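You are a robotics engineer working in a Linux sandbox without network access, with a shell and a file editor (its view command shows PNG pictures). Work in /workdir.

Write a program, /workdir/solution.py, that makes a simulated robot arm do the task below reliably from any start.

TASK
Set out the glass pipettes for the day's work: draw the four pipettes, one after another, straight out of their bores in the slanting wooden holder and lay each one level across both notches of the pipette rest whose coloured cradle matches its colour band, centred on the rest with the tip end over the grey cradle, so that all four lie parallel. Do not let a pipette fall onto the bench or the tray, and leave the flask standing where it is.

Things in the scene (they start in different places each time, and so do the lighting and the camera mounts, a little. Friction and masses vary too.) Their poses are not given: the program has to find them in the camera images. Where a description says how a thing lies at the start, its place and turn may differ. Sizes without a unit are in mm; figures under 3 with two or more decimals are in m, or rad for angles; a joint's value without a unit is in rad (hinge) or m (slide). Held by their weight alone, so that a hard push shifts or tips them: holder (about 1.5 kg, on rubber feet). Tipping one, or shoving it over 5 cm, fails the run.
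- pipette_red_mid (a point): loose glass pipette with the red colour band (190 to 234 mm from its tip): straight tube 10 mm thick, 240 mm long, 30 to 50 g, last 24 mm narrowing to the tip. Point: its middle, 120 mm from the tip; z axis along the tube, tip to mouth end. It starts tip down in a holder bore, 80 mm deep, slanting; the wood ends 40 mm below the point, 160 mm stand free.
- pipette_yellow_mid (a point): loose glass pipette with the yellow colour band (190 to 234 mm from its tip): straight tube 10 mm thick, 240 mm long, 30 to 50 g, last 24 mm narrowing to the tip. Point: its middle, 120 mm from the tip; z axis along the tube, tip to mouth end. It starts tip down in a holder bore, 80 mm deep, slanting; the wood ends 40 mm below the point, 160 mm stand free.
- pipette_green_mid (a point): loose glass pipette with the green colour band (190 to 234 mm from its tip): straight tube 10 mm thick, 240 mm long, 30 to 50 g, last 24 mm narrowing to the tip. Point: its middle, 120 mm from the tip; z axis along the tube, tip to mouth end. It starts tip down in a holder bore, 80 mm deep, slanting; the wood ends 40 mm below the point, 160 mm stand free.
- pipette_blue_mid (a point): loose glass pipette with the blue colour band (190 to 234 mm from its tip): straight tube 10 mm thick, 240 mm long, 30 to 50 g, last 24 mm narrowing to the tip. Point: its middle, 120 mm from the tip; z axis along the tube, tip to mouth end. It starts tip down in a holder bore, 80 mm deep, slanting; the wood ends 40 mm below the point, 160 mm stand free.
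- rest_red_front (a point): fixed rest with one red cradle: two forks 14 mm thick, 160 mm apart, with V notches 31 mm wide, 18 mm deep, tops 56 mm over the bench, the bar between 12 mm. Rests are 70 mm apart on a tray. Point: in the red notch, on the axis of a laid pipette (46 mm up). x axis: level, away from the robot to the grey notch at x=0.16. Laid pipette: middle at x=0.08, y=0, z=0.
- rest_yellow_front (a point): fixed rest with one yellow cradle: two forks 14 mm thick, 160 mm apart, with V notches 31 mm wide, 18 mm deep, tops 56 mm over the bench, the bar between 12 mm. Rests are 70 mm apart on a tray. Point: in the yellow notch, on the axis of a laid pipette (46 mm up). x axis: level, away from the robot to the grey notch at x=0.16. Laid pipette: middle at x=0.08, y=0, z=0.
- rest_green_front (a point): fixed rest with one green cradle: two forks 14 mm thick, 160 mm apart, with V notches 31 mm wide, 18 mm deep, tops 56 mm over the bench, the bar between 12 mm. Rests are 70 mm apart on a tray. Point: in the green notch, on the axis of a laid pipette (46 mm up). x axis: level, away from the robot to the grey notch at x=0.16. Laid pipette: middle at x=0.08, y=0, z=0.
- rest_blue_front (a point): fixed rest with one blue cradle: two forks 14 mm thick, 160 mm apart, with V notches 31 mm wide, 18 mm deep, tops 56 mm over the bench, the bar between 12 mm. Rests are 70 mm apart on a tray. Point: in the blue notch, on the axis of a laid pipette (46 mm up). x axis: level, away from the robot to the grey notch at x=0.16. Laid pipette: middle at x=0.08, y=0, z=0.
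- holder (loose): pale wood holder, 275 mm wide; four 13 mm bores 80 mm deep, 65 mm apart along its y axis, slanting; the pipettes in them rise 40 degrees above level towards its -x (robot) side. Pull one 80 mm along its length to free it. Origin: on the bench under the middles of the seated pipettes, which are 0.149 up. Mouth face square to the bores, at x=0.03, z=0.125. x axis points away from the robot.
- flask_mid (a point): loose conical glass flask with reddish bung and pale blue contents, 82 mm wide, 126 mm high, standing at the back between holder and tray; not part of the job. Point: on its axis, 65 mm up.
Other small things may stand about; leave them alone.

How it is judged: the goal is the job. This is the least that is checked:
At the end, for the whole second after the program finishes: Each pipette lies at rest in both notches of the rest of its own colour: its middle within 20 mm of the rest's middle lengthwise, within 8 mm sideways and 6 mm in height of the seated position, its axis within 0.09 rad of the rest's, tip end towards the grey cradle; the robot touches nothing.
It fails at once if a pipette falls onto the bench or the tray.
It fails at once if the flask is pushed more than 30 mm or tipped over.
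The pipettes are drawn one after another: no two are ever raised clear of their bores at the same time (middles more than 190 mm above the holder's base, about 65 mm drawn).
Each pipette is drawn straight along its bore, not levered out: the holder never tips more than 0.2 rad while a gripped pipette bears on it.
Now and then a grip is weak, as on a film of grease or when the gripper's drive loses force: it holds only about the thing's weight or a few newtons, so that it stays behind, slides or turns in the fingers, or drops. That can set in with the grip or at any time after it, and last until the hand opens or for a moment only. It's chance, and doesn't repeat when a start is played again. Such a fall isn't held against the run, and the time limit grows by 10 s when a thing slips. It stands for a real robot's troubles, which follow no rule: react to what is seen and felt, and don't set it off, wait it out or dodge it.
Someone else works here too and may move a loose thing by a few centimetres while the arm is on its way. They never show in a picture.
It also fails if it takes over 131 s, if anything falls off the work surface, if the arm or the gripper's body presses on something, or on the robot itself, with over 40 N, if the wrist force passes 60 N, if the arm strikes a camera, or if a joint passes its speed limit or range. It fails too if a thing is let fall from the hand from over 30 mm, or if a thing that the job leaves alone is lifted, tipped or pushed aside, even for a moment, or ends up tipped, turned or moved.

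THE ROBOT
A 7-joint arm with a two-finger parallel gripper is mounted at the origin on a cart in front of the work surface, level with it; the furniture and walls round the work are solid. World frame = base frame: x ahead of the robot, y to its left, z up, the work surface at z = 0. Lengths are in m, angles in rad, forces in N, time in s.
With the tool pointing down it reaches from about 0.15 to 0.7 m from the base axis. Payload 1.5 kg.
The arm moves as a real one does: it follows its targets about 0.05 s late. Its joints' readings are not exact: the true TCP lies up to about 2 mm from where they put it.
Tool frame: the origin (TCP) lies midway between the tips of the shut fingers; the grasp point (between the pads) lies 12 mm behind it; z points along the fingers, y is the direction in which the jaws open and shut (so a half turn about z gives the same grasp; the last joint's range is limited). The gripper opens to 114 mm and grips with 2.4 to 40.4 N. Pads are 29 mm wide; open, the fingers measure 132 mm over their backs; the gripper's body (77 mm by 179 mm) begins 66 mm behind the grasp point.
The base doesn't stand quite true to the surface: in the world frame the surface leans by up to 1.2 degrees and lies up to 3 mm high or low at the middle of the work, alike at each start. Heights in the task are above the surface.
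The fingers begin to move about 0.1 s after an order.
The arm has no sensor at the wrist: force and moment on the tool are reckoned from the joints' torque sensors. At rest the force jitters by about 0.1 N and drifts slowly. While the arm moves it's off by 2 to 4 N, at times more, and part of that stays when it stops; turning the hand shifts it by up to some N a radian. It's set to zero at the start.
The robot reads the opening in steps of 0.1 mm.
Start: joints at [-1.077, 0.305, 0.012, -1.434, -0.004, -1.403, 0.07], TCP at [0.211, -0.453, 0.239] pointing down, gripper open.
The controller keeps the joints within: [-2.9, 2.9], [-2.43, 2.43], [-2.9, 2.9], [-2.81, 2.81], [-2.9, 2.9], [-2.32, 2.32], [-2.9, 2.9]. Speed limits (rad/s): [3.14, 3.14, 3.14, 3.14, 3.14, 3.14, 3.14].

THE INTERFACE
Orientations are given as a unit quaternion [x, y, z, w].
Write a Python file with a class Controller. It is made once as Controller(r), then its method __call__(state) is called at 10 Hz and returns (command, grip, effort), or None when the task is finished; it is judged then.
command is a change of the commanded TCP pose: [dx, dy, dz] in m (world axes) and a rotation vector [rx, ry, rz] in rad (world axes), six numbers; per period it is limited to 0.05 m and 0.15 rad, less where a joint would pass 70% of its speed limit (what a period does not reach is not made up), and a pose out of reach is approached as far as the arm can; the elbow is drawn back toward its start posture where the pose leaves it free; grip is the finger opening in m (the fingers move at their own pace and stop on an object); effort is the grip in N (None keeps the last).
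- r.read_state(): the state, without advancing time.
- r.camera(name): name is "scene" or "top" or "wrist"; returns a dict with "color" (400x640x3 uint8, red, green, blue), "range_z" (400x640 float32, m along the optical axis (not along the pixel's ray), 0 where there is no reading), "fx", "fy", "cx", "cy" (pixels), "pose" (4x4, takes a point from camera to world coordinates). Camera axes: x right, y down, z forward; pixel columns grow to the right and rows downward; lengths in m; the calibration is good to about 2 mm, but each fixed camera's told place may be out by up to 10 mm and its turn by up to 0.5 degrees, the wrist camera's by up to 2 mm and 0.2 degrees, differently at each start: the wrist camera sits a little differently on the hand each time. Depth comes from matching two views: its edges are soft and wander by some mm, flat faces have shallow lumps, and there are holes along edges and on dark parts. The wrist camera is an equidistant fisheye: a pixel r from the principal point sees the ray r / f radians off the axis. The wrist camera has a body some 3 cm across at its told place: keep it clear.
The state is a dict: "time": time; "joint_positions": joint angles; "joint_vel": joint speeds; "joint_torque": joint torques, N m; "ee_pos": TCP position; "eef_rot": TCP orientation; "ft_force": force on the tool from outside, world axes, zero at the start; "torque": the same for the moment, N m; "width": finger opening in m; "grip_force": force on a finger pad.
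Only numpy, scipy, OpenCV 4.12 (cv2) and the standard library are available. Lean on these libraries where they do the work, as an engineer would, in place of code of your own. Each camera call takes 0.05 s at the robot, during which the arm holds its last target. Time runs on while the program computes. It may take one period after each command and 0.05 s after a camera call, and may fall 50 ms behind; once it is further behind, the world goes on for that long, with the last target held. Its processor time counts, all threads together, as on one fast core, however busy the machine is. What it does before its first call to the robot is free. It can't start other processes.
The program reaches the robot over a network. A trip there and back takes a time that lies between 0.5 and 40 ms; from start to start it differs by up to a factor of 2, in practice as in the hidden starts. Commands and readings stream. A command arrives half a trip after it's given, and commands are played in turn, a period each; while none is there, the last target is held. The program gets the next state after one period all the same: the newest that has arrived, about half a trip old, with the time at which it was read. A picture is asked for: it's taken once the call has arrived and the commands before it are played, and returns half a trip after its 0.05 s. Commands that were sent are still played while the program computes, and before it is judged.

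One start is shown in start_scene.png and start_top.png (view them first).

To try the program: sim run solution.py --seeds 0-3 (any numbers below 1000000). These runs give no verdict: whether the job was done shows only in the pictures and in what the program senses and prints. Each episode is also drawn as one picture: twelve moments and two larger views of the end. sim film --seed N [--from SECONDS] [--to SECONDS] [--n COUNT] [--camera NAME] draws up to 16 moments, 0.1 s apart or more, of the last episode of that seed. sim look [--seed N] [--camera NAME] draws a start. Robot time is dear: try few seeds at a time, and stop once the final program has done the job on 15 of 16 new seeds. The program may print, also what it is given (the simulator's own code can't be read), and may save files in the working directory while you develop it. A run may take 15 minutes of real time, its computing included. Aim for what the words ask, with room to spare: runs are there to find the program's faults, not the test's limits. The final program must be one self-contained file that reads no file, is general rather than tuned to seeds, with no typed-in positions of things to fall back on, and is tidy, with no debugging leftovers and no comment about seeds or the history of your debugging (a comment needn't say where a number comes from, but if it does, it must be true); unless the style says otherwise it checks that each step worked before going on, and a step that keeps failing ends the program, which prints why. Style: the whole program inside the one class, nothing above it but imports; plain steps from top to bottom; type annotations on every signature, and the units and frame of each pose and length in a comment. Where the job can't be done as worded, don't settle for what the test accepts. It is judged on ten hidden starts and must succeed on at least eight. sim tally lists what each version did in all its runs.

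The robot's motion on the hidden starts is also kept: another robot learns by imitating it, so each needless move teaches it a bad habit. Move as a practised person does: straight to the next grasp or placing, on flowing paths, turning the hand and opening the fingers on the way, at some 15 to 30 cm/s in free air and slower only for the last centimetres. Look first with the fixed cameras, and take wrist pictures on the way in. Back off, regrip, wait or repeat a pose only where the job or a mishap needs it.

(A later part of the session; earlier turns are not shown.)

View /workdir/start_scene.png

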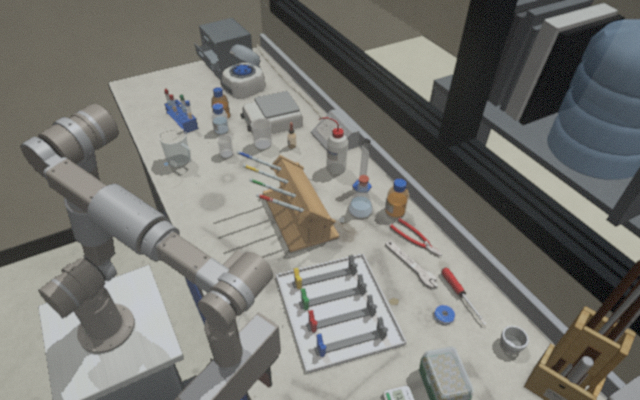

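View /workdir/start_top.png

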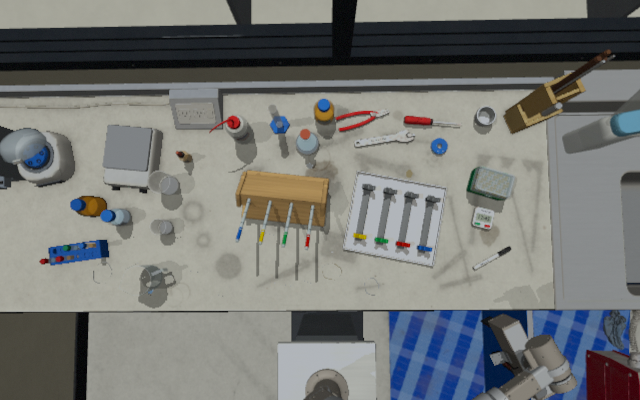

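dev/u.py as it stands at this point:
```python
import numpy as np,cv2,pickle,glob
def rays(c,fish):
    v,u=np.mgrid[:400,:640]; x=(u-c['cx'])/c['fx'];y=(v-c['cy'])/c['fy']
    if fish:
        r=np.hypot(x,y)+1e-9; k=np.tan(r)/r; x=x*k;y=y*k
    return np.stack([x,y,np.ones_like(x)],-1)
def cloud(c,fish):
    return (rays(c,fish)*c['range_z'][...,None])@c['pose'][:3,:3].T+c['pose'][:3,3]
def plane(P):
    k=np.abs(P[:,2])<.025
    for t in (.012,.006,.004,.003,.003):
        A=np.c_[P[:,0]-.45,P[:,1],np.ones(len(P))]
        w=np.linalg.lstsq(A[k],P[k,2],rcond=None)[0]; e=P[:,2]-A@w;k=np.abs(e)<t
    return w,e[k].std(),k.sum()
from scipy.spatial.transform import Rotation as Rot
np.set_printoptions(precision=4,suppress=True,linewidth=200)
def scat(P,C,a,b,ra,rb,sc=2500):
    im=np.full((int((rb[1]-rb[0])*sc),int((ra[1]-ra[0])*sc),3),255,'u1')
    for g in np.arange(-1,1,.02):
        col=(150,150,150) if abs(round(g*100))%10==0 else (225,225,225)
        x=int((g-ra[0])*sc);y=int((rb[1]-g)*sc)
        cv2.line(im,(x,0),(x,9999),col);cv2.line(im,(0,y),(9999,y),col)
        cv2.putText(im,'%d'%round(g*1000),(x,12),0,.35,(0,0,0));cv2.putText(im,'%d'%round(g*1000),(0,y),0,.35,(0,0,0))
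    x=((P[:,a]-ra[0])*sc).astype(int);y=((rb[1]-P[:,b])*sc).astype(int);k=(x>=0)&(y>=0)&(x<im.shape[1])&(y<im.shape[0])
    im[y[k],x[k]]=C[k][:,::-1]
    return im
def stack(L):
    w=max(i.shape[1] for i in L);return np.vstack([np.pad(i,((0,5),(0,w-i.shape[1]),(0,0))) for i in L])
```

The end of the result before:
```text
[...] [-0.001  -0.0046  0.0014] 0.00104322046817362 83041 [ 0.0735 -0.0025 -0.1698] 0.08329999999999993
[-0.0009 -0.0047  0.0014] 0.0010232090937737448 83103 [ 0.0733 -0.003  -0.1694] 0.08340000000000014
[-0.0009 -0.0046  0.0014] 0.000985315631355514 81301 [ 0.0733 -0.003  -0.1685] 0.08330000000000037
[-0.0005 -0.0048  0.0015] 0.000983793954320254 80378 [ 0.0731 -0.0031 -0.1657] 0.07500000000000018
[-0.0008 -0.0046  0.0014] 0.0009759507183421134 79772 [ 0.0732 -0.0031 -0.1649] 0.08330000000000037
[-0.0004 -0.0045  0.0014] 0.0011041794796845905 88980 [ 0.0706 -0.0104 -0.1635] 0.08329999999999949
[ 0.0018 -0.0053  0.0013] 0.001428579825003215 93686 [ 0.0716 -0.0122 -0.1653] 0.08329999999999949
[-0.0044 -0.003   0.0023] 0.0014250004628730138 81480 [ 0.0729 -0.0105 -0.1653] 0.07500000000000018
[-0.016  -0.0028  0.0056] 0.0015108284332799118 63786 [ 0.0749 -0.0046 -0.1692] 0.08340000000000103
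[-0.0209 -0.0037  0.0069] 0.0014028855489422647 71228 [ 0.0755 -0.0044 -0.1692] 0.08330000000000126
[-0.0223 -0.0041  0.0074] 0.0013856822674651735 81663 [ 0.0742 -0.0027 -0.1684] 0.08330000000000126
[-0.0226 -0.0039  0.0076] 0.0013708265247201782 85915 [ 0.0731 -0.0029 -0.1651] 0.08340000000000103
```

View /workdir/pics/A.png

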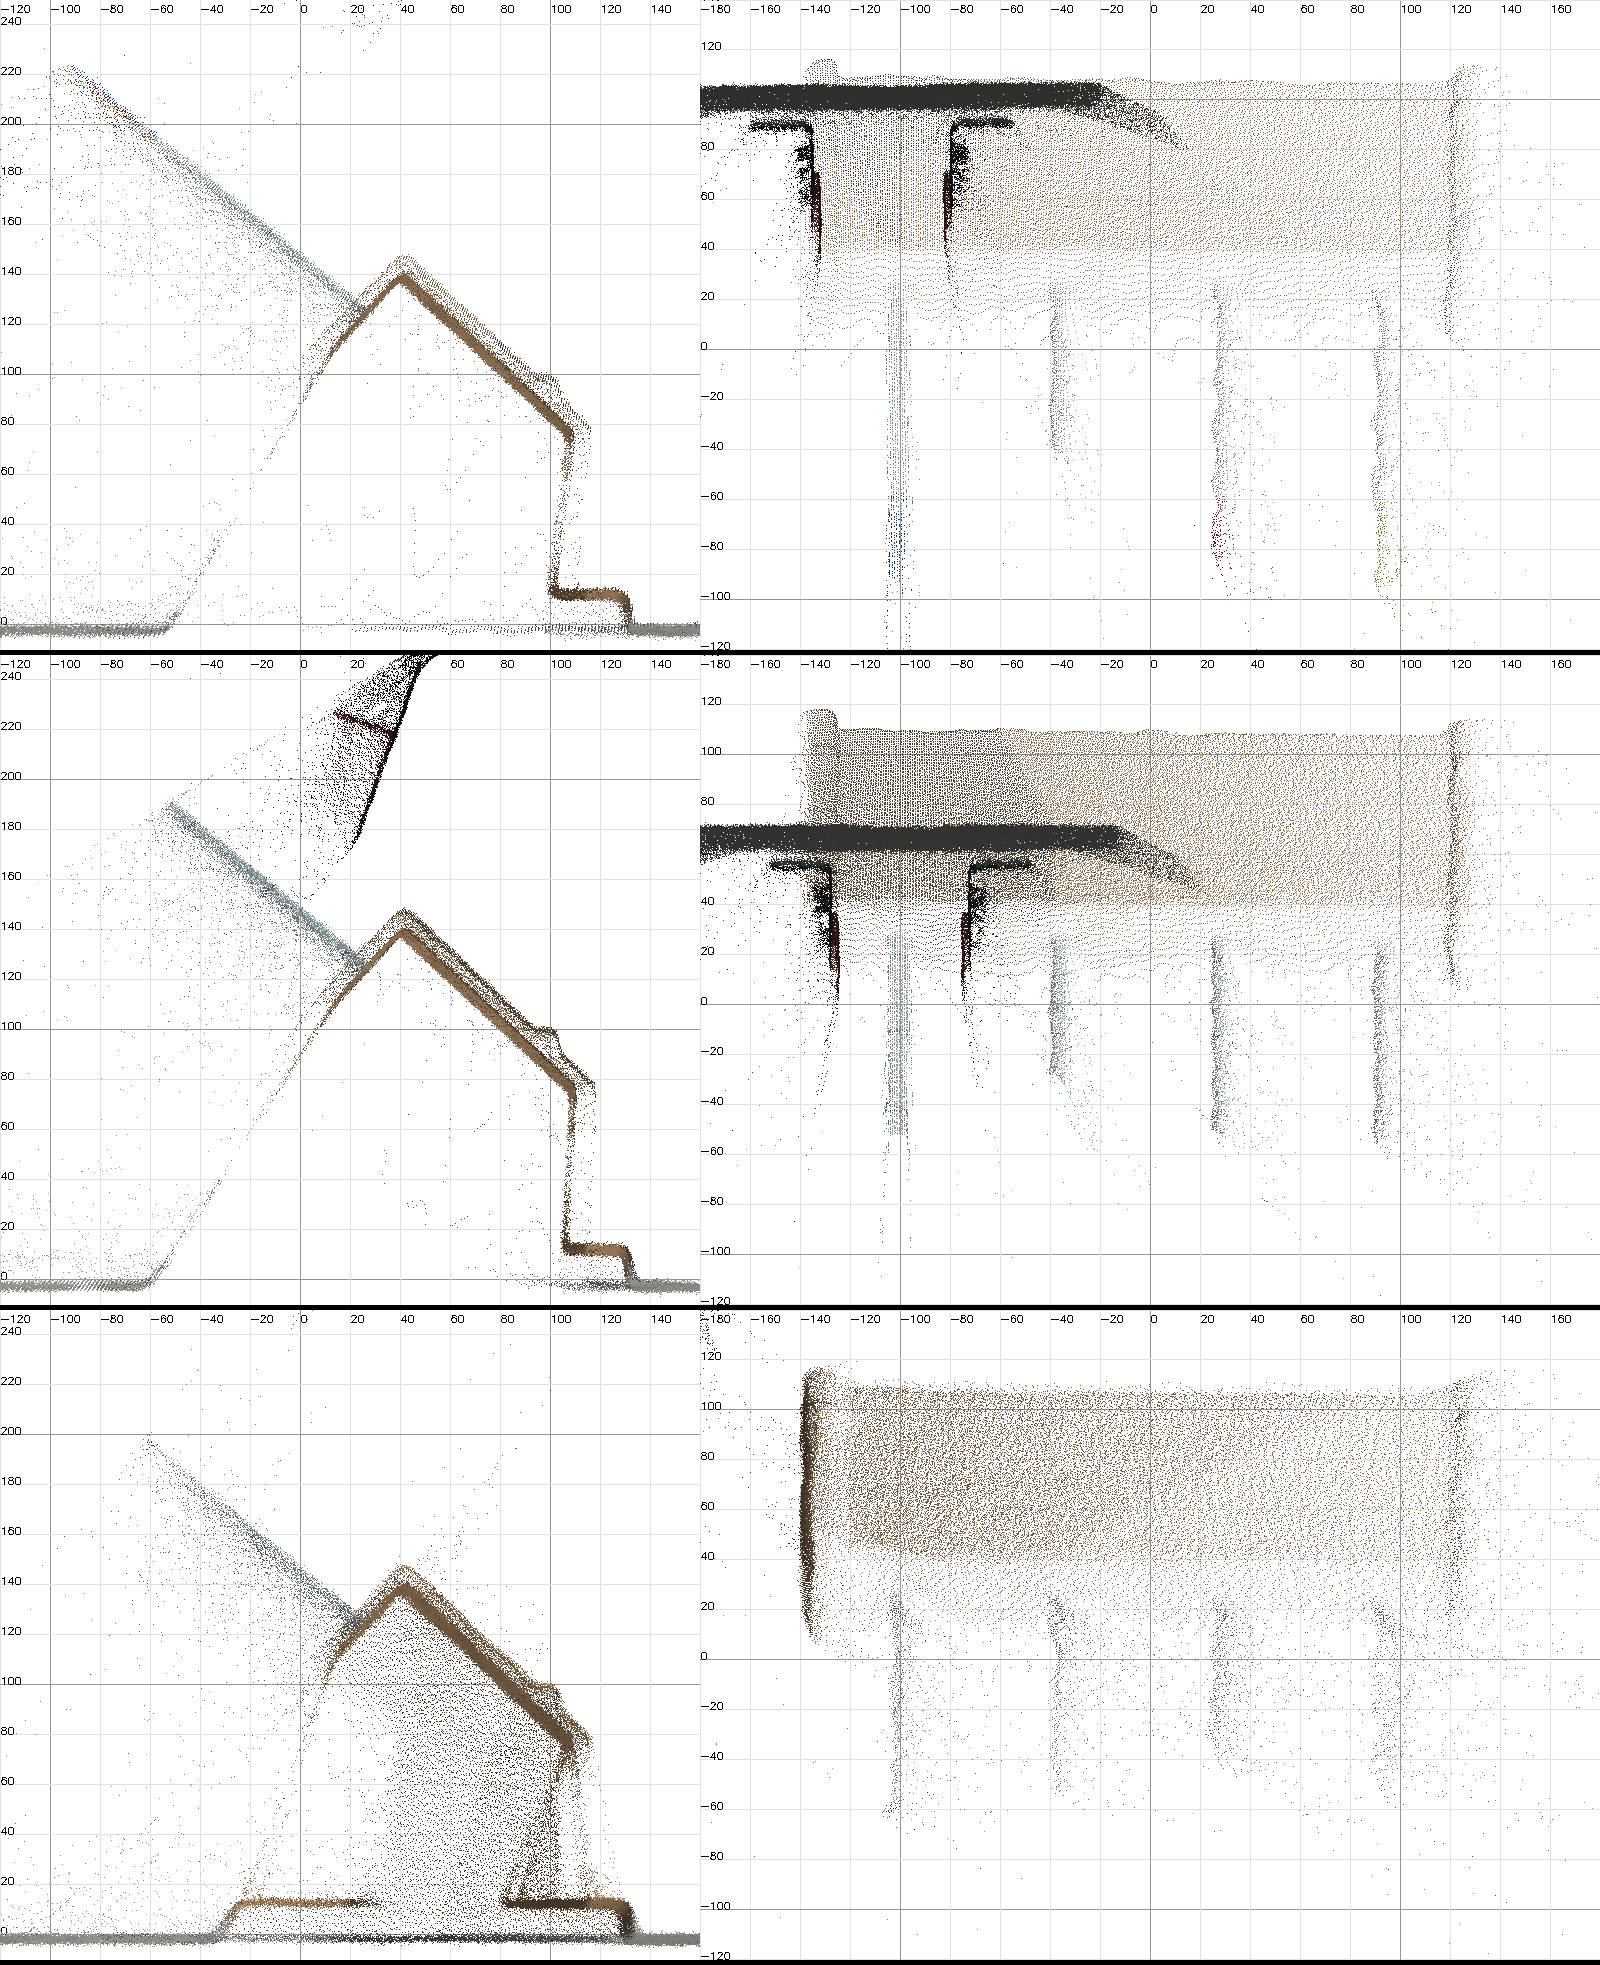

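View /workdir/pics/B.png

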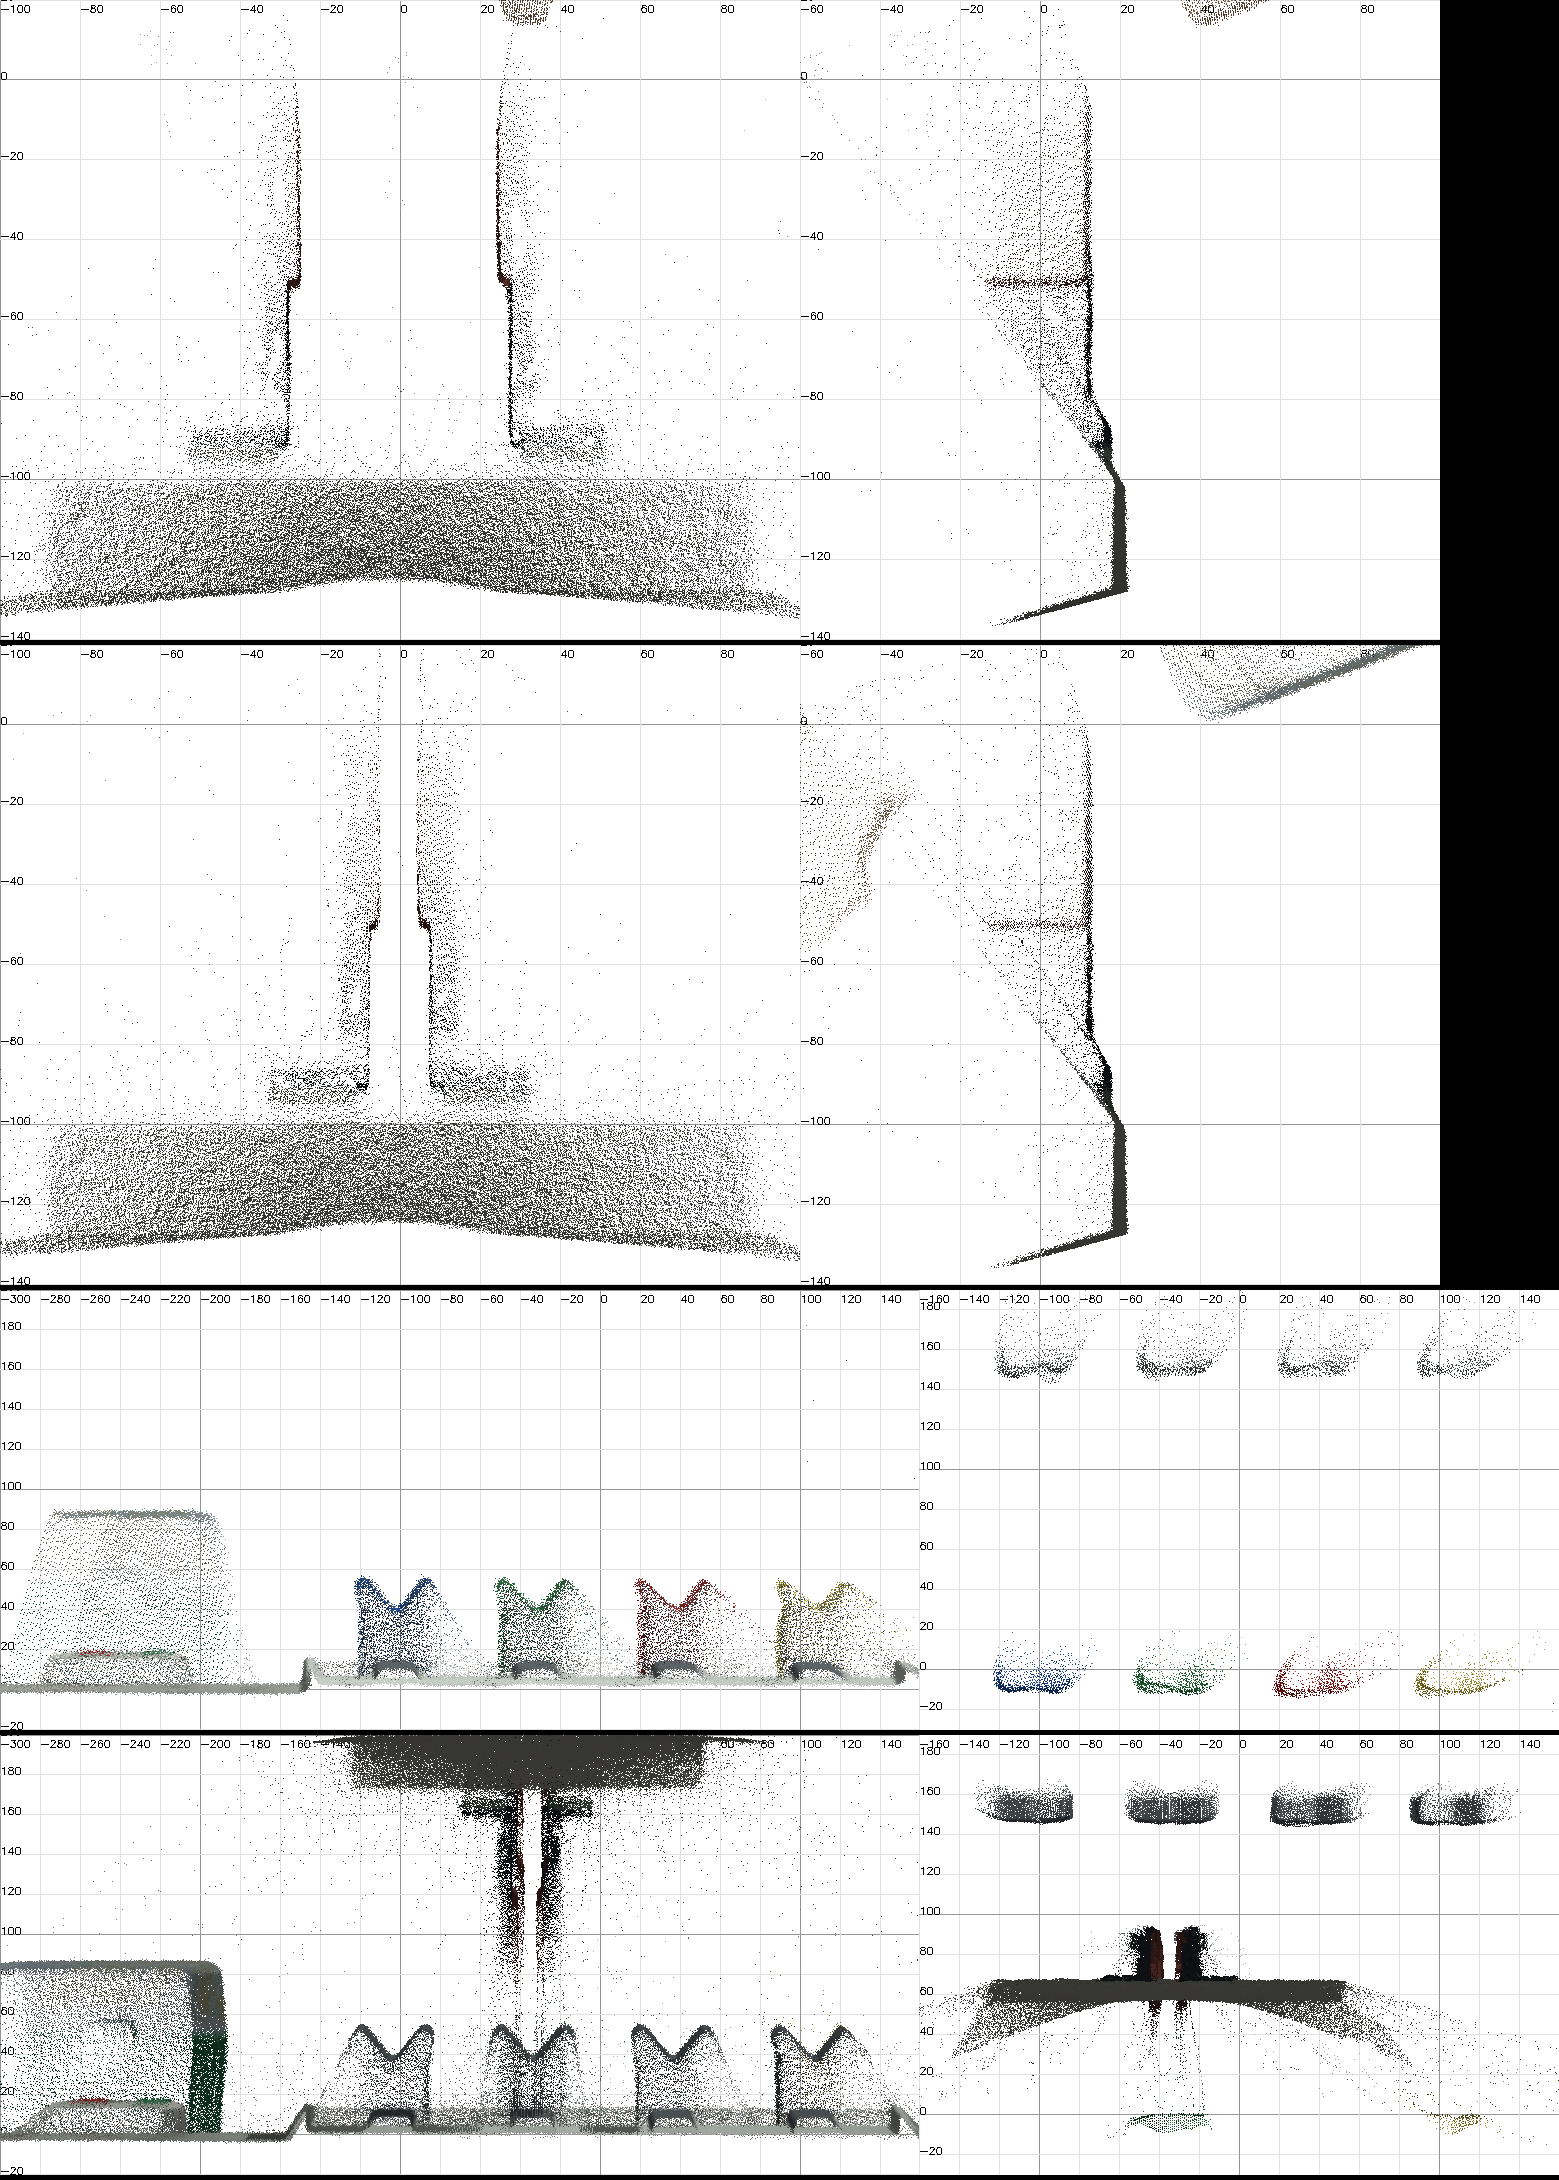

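```bash
cd /workdir; cat > dev/v4.py <<'E'
from u import *
from scipy.optimize import least_squares
for f,yh,o in zip(sorted(glob.glob('data/e_*.pkl')),(-.3946,-.188),([.4353,.1515,0.002],[.4498,.1908,0.002])):
    log,pics=pickle.load(open(f,'rb'));W=[c for c in pics if c['name']=='wrist']
    o=np.array(o)+Rot.from_euler('z',yh).apply([.0705,0,0])
    for i in range(6,16):
        c=W[i];m=c['range_z']>0;P=cloud(c,1)[m];H=cv2.cvtColor(c['color'],cv2.COLOR_RGB2HSV)[m]
        b=P[(P[:,0]>.3)&(P[:,0]<.7)&(P[:,1]>-.05)&(P[:,1]<.4)];z0=plane(b)[0]@[o[0]-.45,o[1],1]
        Q=Rot.from_euler('z',-yh).apply(P-o);Q[:,2]=P[:,2]-z0
        k=(abs(Q[:,1])<.11)&(Q[:,2]>.09)&(Q[:,2]<.15)&(Q[:,0]>0)&(Q[:,0]<.11)&(H[:,1]>70)&(H[:,0]<20)&(H[:,0]>8)
        if k.sum()<100: continue
        a=np.radians(40)
        def loc(x,q):
            q=Rot.from_euler('z',-x[0]).apply(q);return np.c_[-q[:,0]*np.cos(a)+(q[:,2]-.149)*np.sin(a)-x[1],q[:,1],q[:,0]*np.sin(a)+(q[:,2]-.149)*np.cos(a)-x[2]]
        def res(x):
            q=loc(x,Q[k][::5]);return np.maximum(q[:,0],q[:,2])
        r=least_squares(res,[0,-.04,.02],loss='cauchy',f_scale=.001);x=r.x
        # shift in holder x so that the face is at s=-0.04
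        dx=-(x[1]+.04)/np.cos(a); roof=x[2]-dx*np.sin(a)
        q=loc([x[0],-.04,roof],Q-Rot.from_euler('z',x[0]).apply([dx,0,0]))+[-.04,0,roof]
        out=[]
        for yb in(-.0975,-.0325,.0325,.0975):
            t=q[(q[:,0]>-.03)&(q[:,0]<.12)&(abs(q[:,1]-yb)<.02)&(abs(q[:,2])<.009)]
            if len(t)<30: continue
            y0=np.median(t[:,1]);ly=np.polyfit(t[:,0],t[:,1],1);t=t[abs(t[:,1]-np.polyval(ly,t[:,0]))<.002];lz=np.polyfit(t[:,0],t[:,2],1)
            out.append('[y %.1f %.1fdeg n %.1f %.1fdeg smax %.0f]'%(ly[1]*1e3,ly[0]*57,lz[1]*1e3,lz[0]*57,t[:,0].max()*1e3))
        print(i,'z0 %.1f yaw %.4f dx %.1f roof %.1f'%(z0*1e3,x[0],dx*1e3,roof*1e3),*out)
    c=W[12];cv2.imwrite('pics/A.png',cv2.resize(c['color'][100:330,200:450,::-1],None,fx=4,fy=4))
    hsv=cv2.cvtColor(c['color'],cv2.COLOR_RGB2HSV);print(hsv[220,315:345].tolist())
E
python3 dev/v4.py
```

View /workdir/pics/A.png

```text
6 z0 0.9 yaw 0.0168 dx -7.3 roof 23.3 [y -100.2 0.2deg n 2.4 -0.5deg smax 84] [y -34.9 0.3deg n 1.9 -0.3deg smax 94] [y 30.4 0.3deg n 0.8 -0.2deg smax 85] [y 95.1 2.0deg n -0.3 -1.3deg smax 73]
7 z0 0.7 yaw 0.0113 dx -7.0 roof 23.1 [y -100.6 0.5deg n 3.4 -0.2deg smax 64] [y -35.8 0.2deg n 2.5 -0.4deg smax 98] [y 29.3 0.2deg n 1.7 -0.4deg smax 114] [y 95.0 0.0deg n -0.3 0.4deg smax 107]
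8 z0 0.7 yaw 0.0146 dx -7.5 roof 23.4 [y -100.7 0.4deg n 4.8 -0.6deg smax 120] [y -36.3 0.8deg n 4.3 0.4deg smax 51] [y 29.4 -0.2deg n 2.8 -0.2deg smax 104] [y 93.9 0.2deg n 2.4 -0.5deg smax 118]
9 z0 0.7 yaw 0.0144 dx -7.3 roof 23.4 [y -100.1 0.1deg n 4.7 -0.4deg smax 105] [y -36.5 1.4deg n 4.0 0.4deg smax 44] [y 28.8 0.3deg n 2.8 -0.6deg smax 85] [y 94.0 0.7deg n 2.0 -0.5deg smax 104]
10 z0 0.7 yaw 0.0146 dx -7.1 roof 23.3 [y -100.1 0.1deg n 4.7 -0.5deg smax 90] [y -36.2 1.4deg n 4.1 -0.1deg smax 39] [y 28.4 0.2deg n 3.0 -0.6deg smax 72] [y 93.7 -0.4deg n 2.2 -0.3deg smax 89]
11 z0 0.7 yaw 0.0145 dx -6.9 roof 23.3 [y -100.6 0.5deg n 4.8 -0.6deg smax 72] [y -36.3 0.8deg n 4.2 -0.2deg smax 38] [y 28.3 0.5deg n 3.0 -0.3deg smax 63] [y 92.9 0.7deg n 2.4 -0.8deg smax 74]
12 z0 0.7 yaw 0.0141 dx -6.9 roof 23.4 [y -100.4 0.2deg n 4.8 -0.6deg smax 64] [y -36.4 0.8deg n 4.4 0.1deg smax 37] [y 28.0 0.9deg n 3.2 -0.6deg smax 63] [y 92.9 0.7deg n 2.4 -0.5deg smax 63]
13 z0 0.7 yaw 0.0146 dx -7.0 roof 23.4 [y -100.6 0.7deg n 4.8 -0.4deg smax 63] [y -36.4 0.9deg n 4.2 0.4deg smax 38] [y 28.0 0.7deg n 3.1 -0.7deg smax 62] [y 93.3 -0.2deg n 2.6 -0.9deg smax 64]
14 z0 0.8 yaw 0.0133 dx -7.1 roof 23.1 [y -100.5 0.2deg n 4.3 -0.5deg smax 79] [y -35.7 -0.4deg n 3.7 -0.4deg smax 61] [y 29.2 0.0deg n 2.4 -0.3deg smax 75] [y 93.7 -0.4deg n 1.6 0.1deg smax 86]
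15 z0 0.9 yaw 0.0149 dx -7.3 roof 22.9 [y -101.4 -0.6deg n 5.1 5.4deg smax -9] [y -36.2 -0.2deg n 2.7 0.5deg smax 18] [y 29.5 1.2deg n 1.6 -0.9deg smax 23] [y 95.3 -0.3deg n 0.5 -0.1deg smax 48]
[[51, 12, 152], [45, 13, 152], [47, 12, 152], [47, 12, 154], [47, 12, 154], [49, 13, 157], [79, 16, 131], [90, 21, 134], [94, 28, 147], [95, 28, 153], [92, 26, 157], [94, 25, 155], [97, 30, 155], [97, 30, 155], [94, 27, 153], [97, 29, 149], [94, 27, 149], [96, 25, 144], [95, 25, 134], [95, 27, 124], [90, 19, 120], [50, 11, 134], [45, 14, 148], [45, 14, 151], [43, 12, 151], [45, 14, 151], [47, 12, 152], [45, 10, 151], [45, 14, 151], [43, 12, 153]]
6 z0 -1.8 yaw 0.0132 dx 4.6 roof 22.7 [y -97.4 -0.5deg n 1.4 0.1deg smax 113] [y -31.4 -0.7deg n 0.4 0.0deg smax 97] [y 33.5 -0.4deg n -0.0 -0.3deg smax 74] [y 100.3 -0.8deg n -1.0 -0.2deg smax 80]
7 z0 -1.9 yaw 0.0156 dx 4.0 roof 23.0 [y -97.8 -0.1deg n 2.6 -0.3deg smax 109] [y -32.8 0.1deg n 1.6 -0.2deg smax 118] [y 32.8 -0.1deg n 1.1 -0.3deg smax 107] [y 98.8 -1.1deg n -0.1 -0.5deg smax 92]
8 z0 -1.9 yaw 0.0159 dx 3.9 roof 23.0 [y -98.0 0.3deg n 3.3 -0.2deg smax 80] [y -32.9 -0.0deg n 2.6 -0.3deg smax 111] [y 32.0 0.5deg n 2.0 -0.4deg smax 116] [y 97.3 0.1deg n 0.1 -0.0deg smax 116]
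9 z0 -1.7 yaw 0.0155 dx 3.8 roof 22.9 [y -97.8 0.4deg n 4.7 -0.4deg smax 119] [y -33.3 1.0deg n 3.6 -0.1deg smax 63] [y 31.5 0.4deg n 2.9 -0.3deg smax 105] [y 96.2 0.8deg n 1.8 -0.4deg smax 117]
10 z0 -1.7 yaw 0.0172 dx 3.9 roof 23.0 [y -97.6 0.5deg n 4.6 -0.5deg smax 107] [y -33.3 0.2deg n 4.1 -0.6deg smax 50] [y 31.5 0.3deg n 2.5 -0.3deg smax 89] [y 96.3 0.3deg n 2.2 -0.5deg smax 103]
11 z0 -1.7 yaw 0.0164 dx 3.9 roof 23.1 [y -97.5 0.1deg n 4.7 -0.4deg smax 91] [y -33.6 1.6deg n 3.8 -0.1deg smax 50] [y 31.3 0.5deg n 3.0 -0.7deg smax 74] [y 96.5 -0.2deg n 2.1 -0.2deg smax 91]
12 z0 -1.8 yaw 0.0158 dx 4.2 roof 23.0 [y -97.5 0.5deg n 4.6 -0.5deg smax 74] [y -33.4 0.9deg n 3.7 0.3deg smax 49] [y 31.0 0.6deg n 2.8 -0.0deg smax 71] [y 95.8 0.3deg n 2.2 -0.9deg smax 74]
13 z0 -1.8 yaw 0.0163 dx 4.3 roof 23.0 [y -97.7 0.6deg n 4.7 -0.5deg smax 65] [y -33.3 1.1deg n 4.1 0.5deg smax 49] [y 31.1 0.6deg n 2.9 -0.6deg smax 64] [y 95.9 0.5deg n 2.0 -0.3deg smax 64]
14 z0 -1.8 yaw 0.0165 dx 4.2 roof 23.1 [y -97.4 0.3deg n 4.6 -0.5deg smax 65] [y -33.4 1.0deg n 4.0 0.2deg smax 50] [y 31.1 0.6deg n 2.8 -0.3deg smax 66] [y 95.7 0.6deg n 2.3 -0.7deg smax 64]
15 z0 -1.8 yaw 0.0148 dx 4.0 roof 23.0 [y -98.1 -0.1deg n 3.9 -0.7deg smax 101] [y -32.8 -0.0deg n 3.2 -0.3deg smax 83] [y 31.3 0.4deg n 2.5 -0.4deg smax 104] [y 96.9 -0.1deg n 1.7 -0.4deg smax 102]
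[[30, 15, 139], [30, 17, 139], [30, 15, 138], [42, 10, 130], [90, 18, 116], [90, 20, 140], [88, 20, 155], [88, 22, 165], [90, 20, 169], [94, 21, 170], [99, 23, 178], [96, 20, 175], [95, 20, 169], [90, 17, 163], [93, 19, 157], [90, 18, 144], [87, 19, 131], [78, 12, 105], [30, 14, 111], [30, 17, 122], [33, 19, 124], [33, 18, 128], [37, 18, 130], [33, 18, 131], [34, 15, 132], [34, 13, 135], [30, 15, 136], [30, 17, 137], [30, 15, 137], [33, 17, 138]]
```

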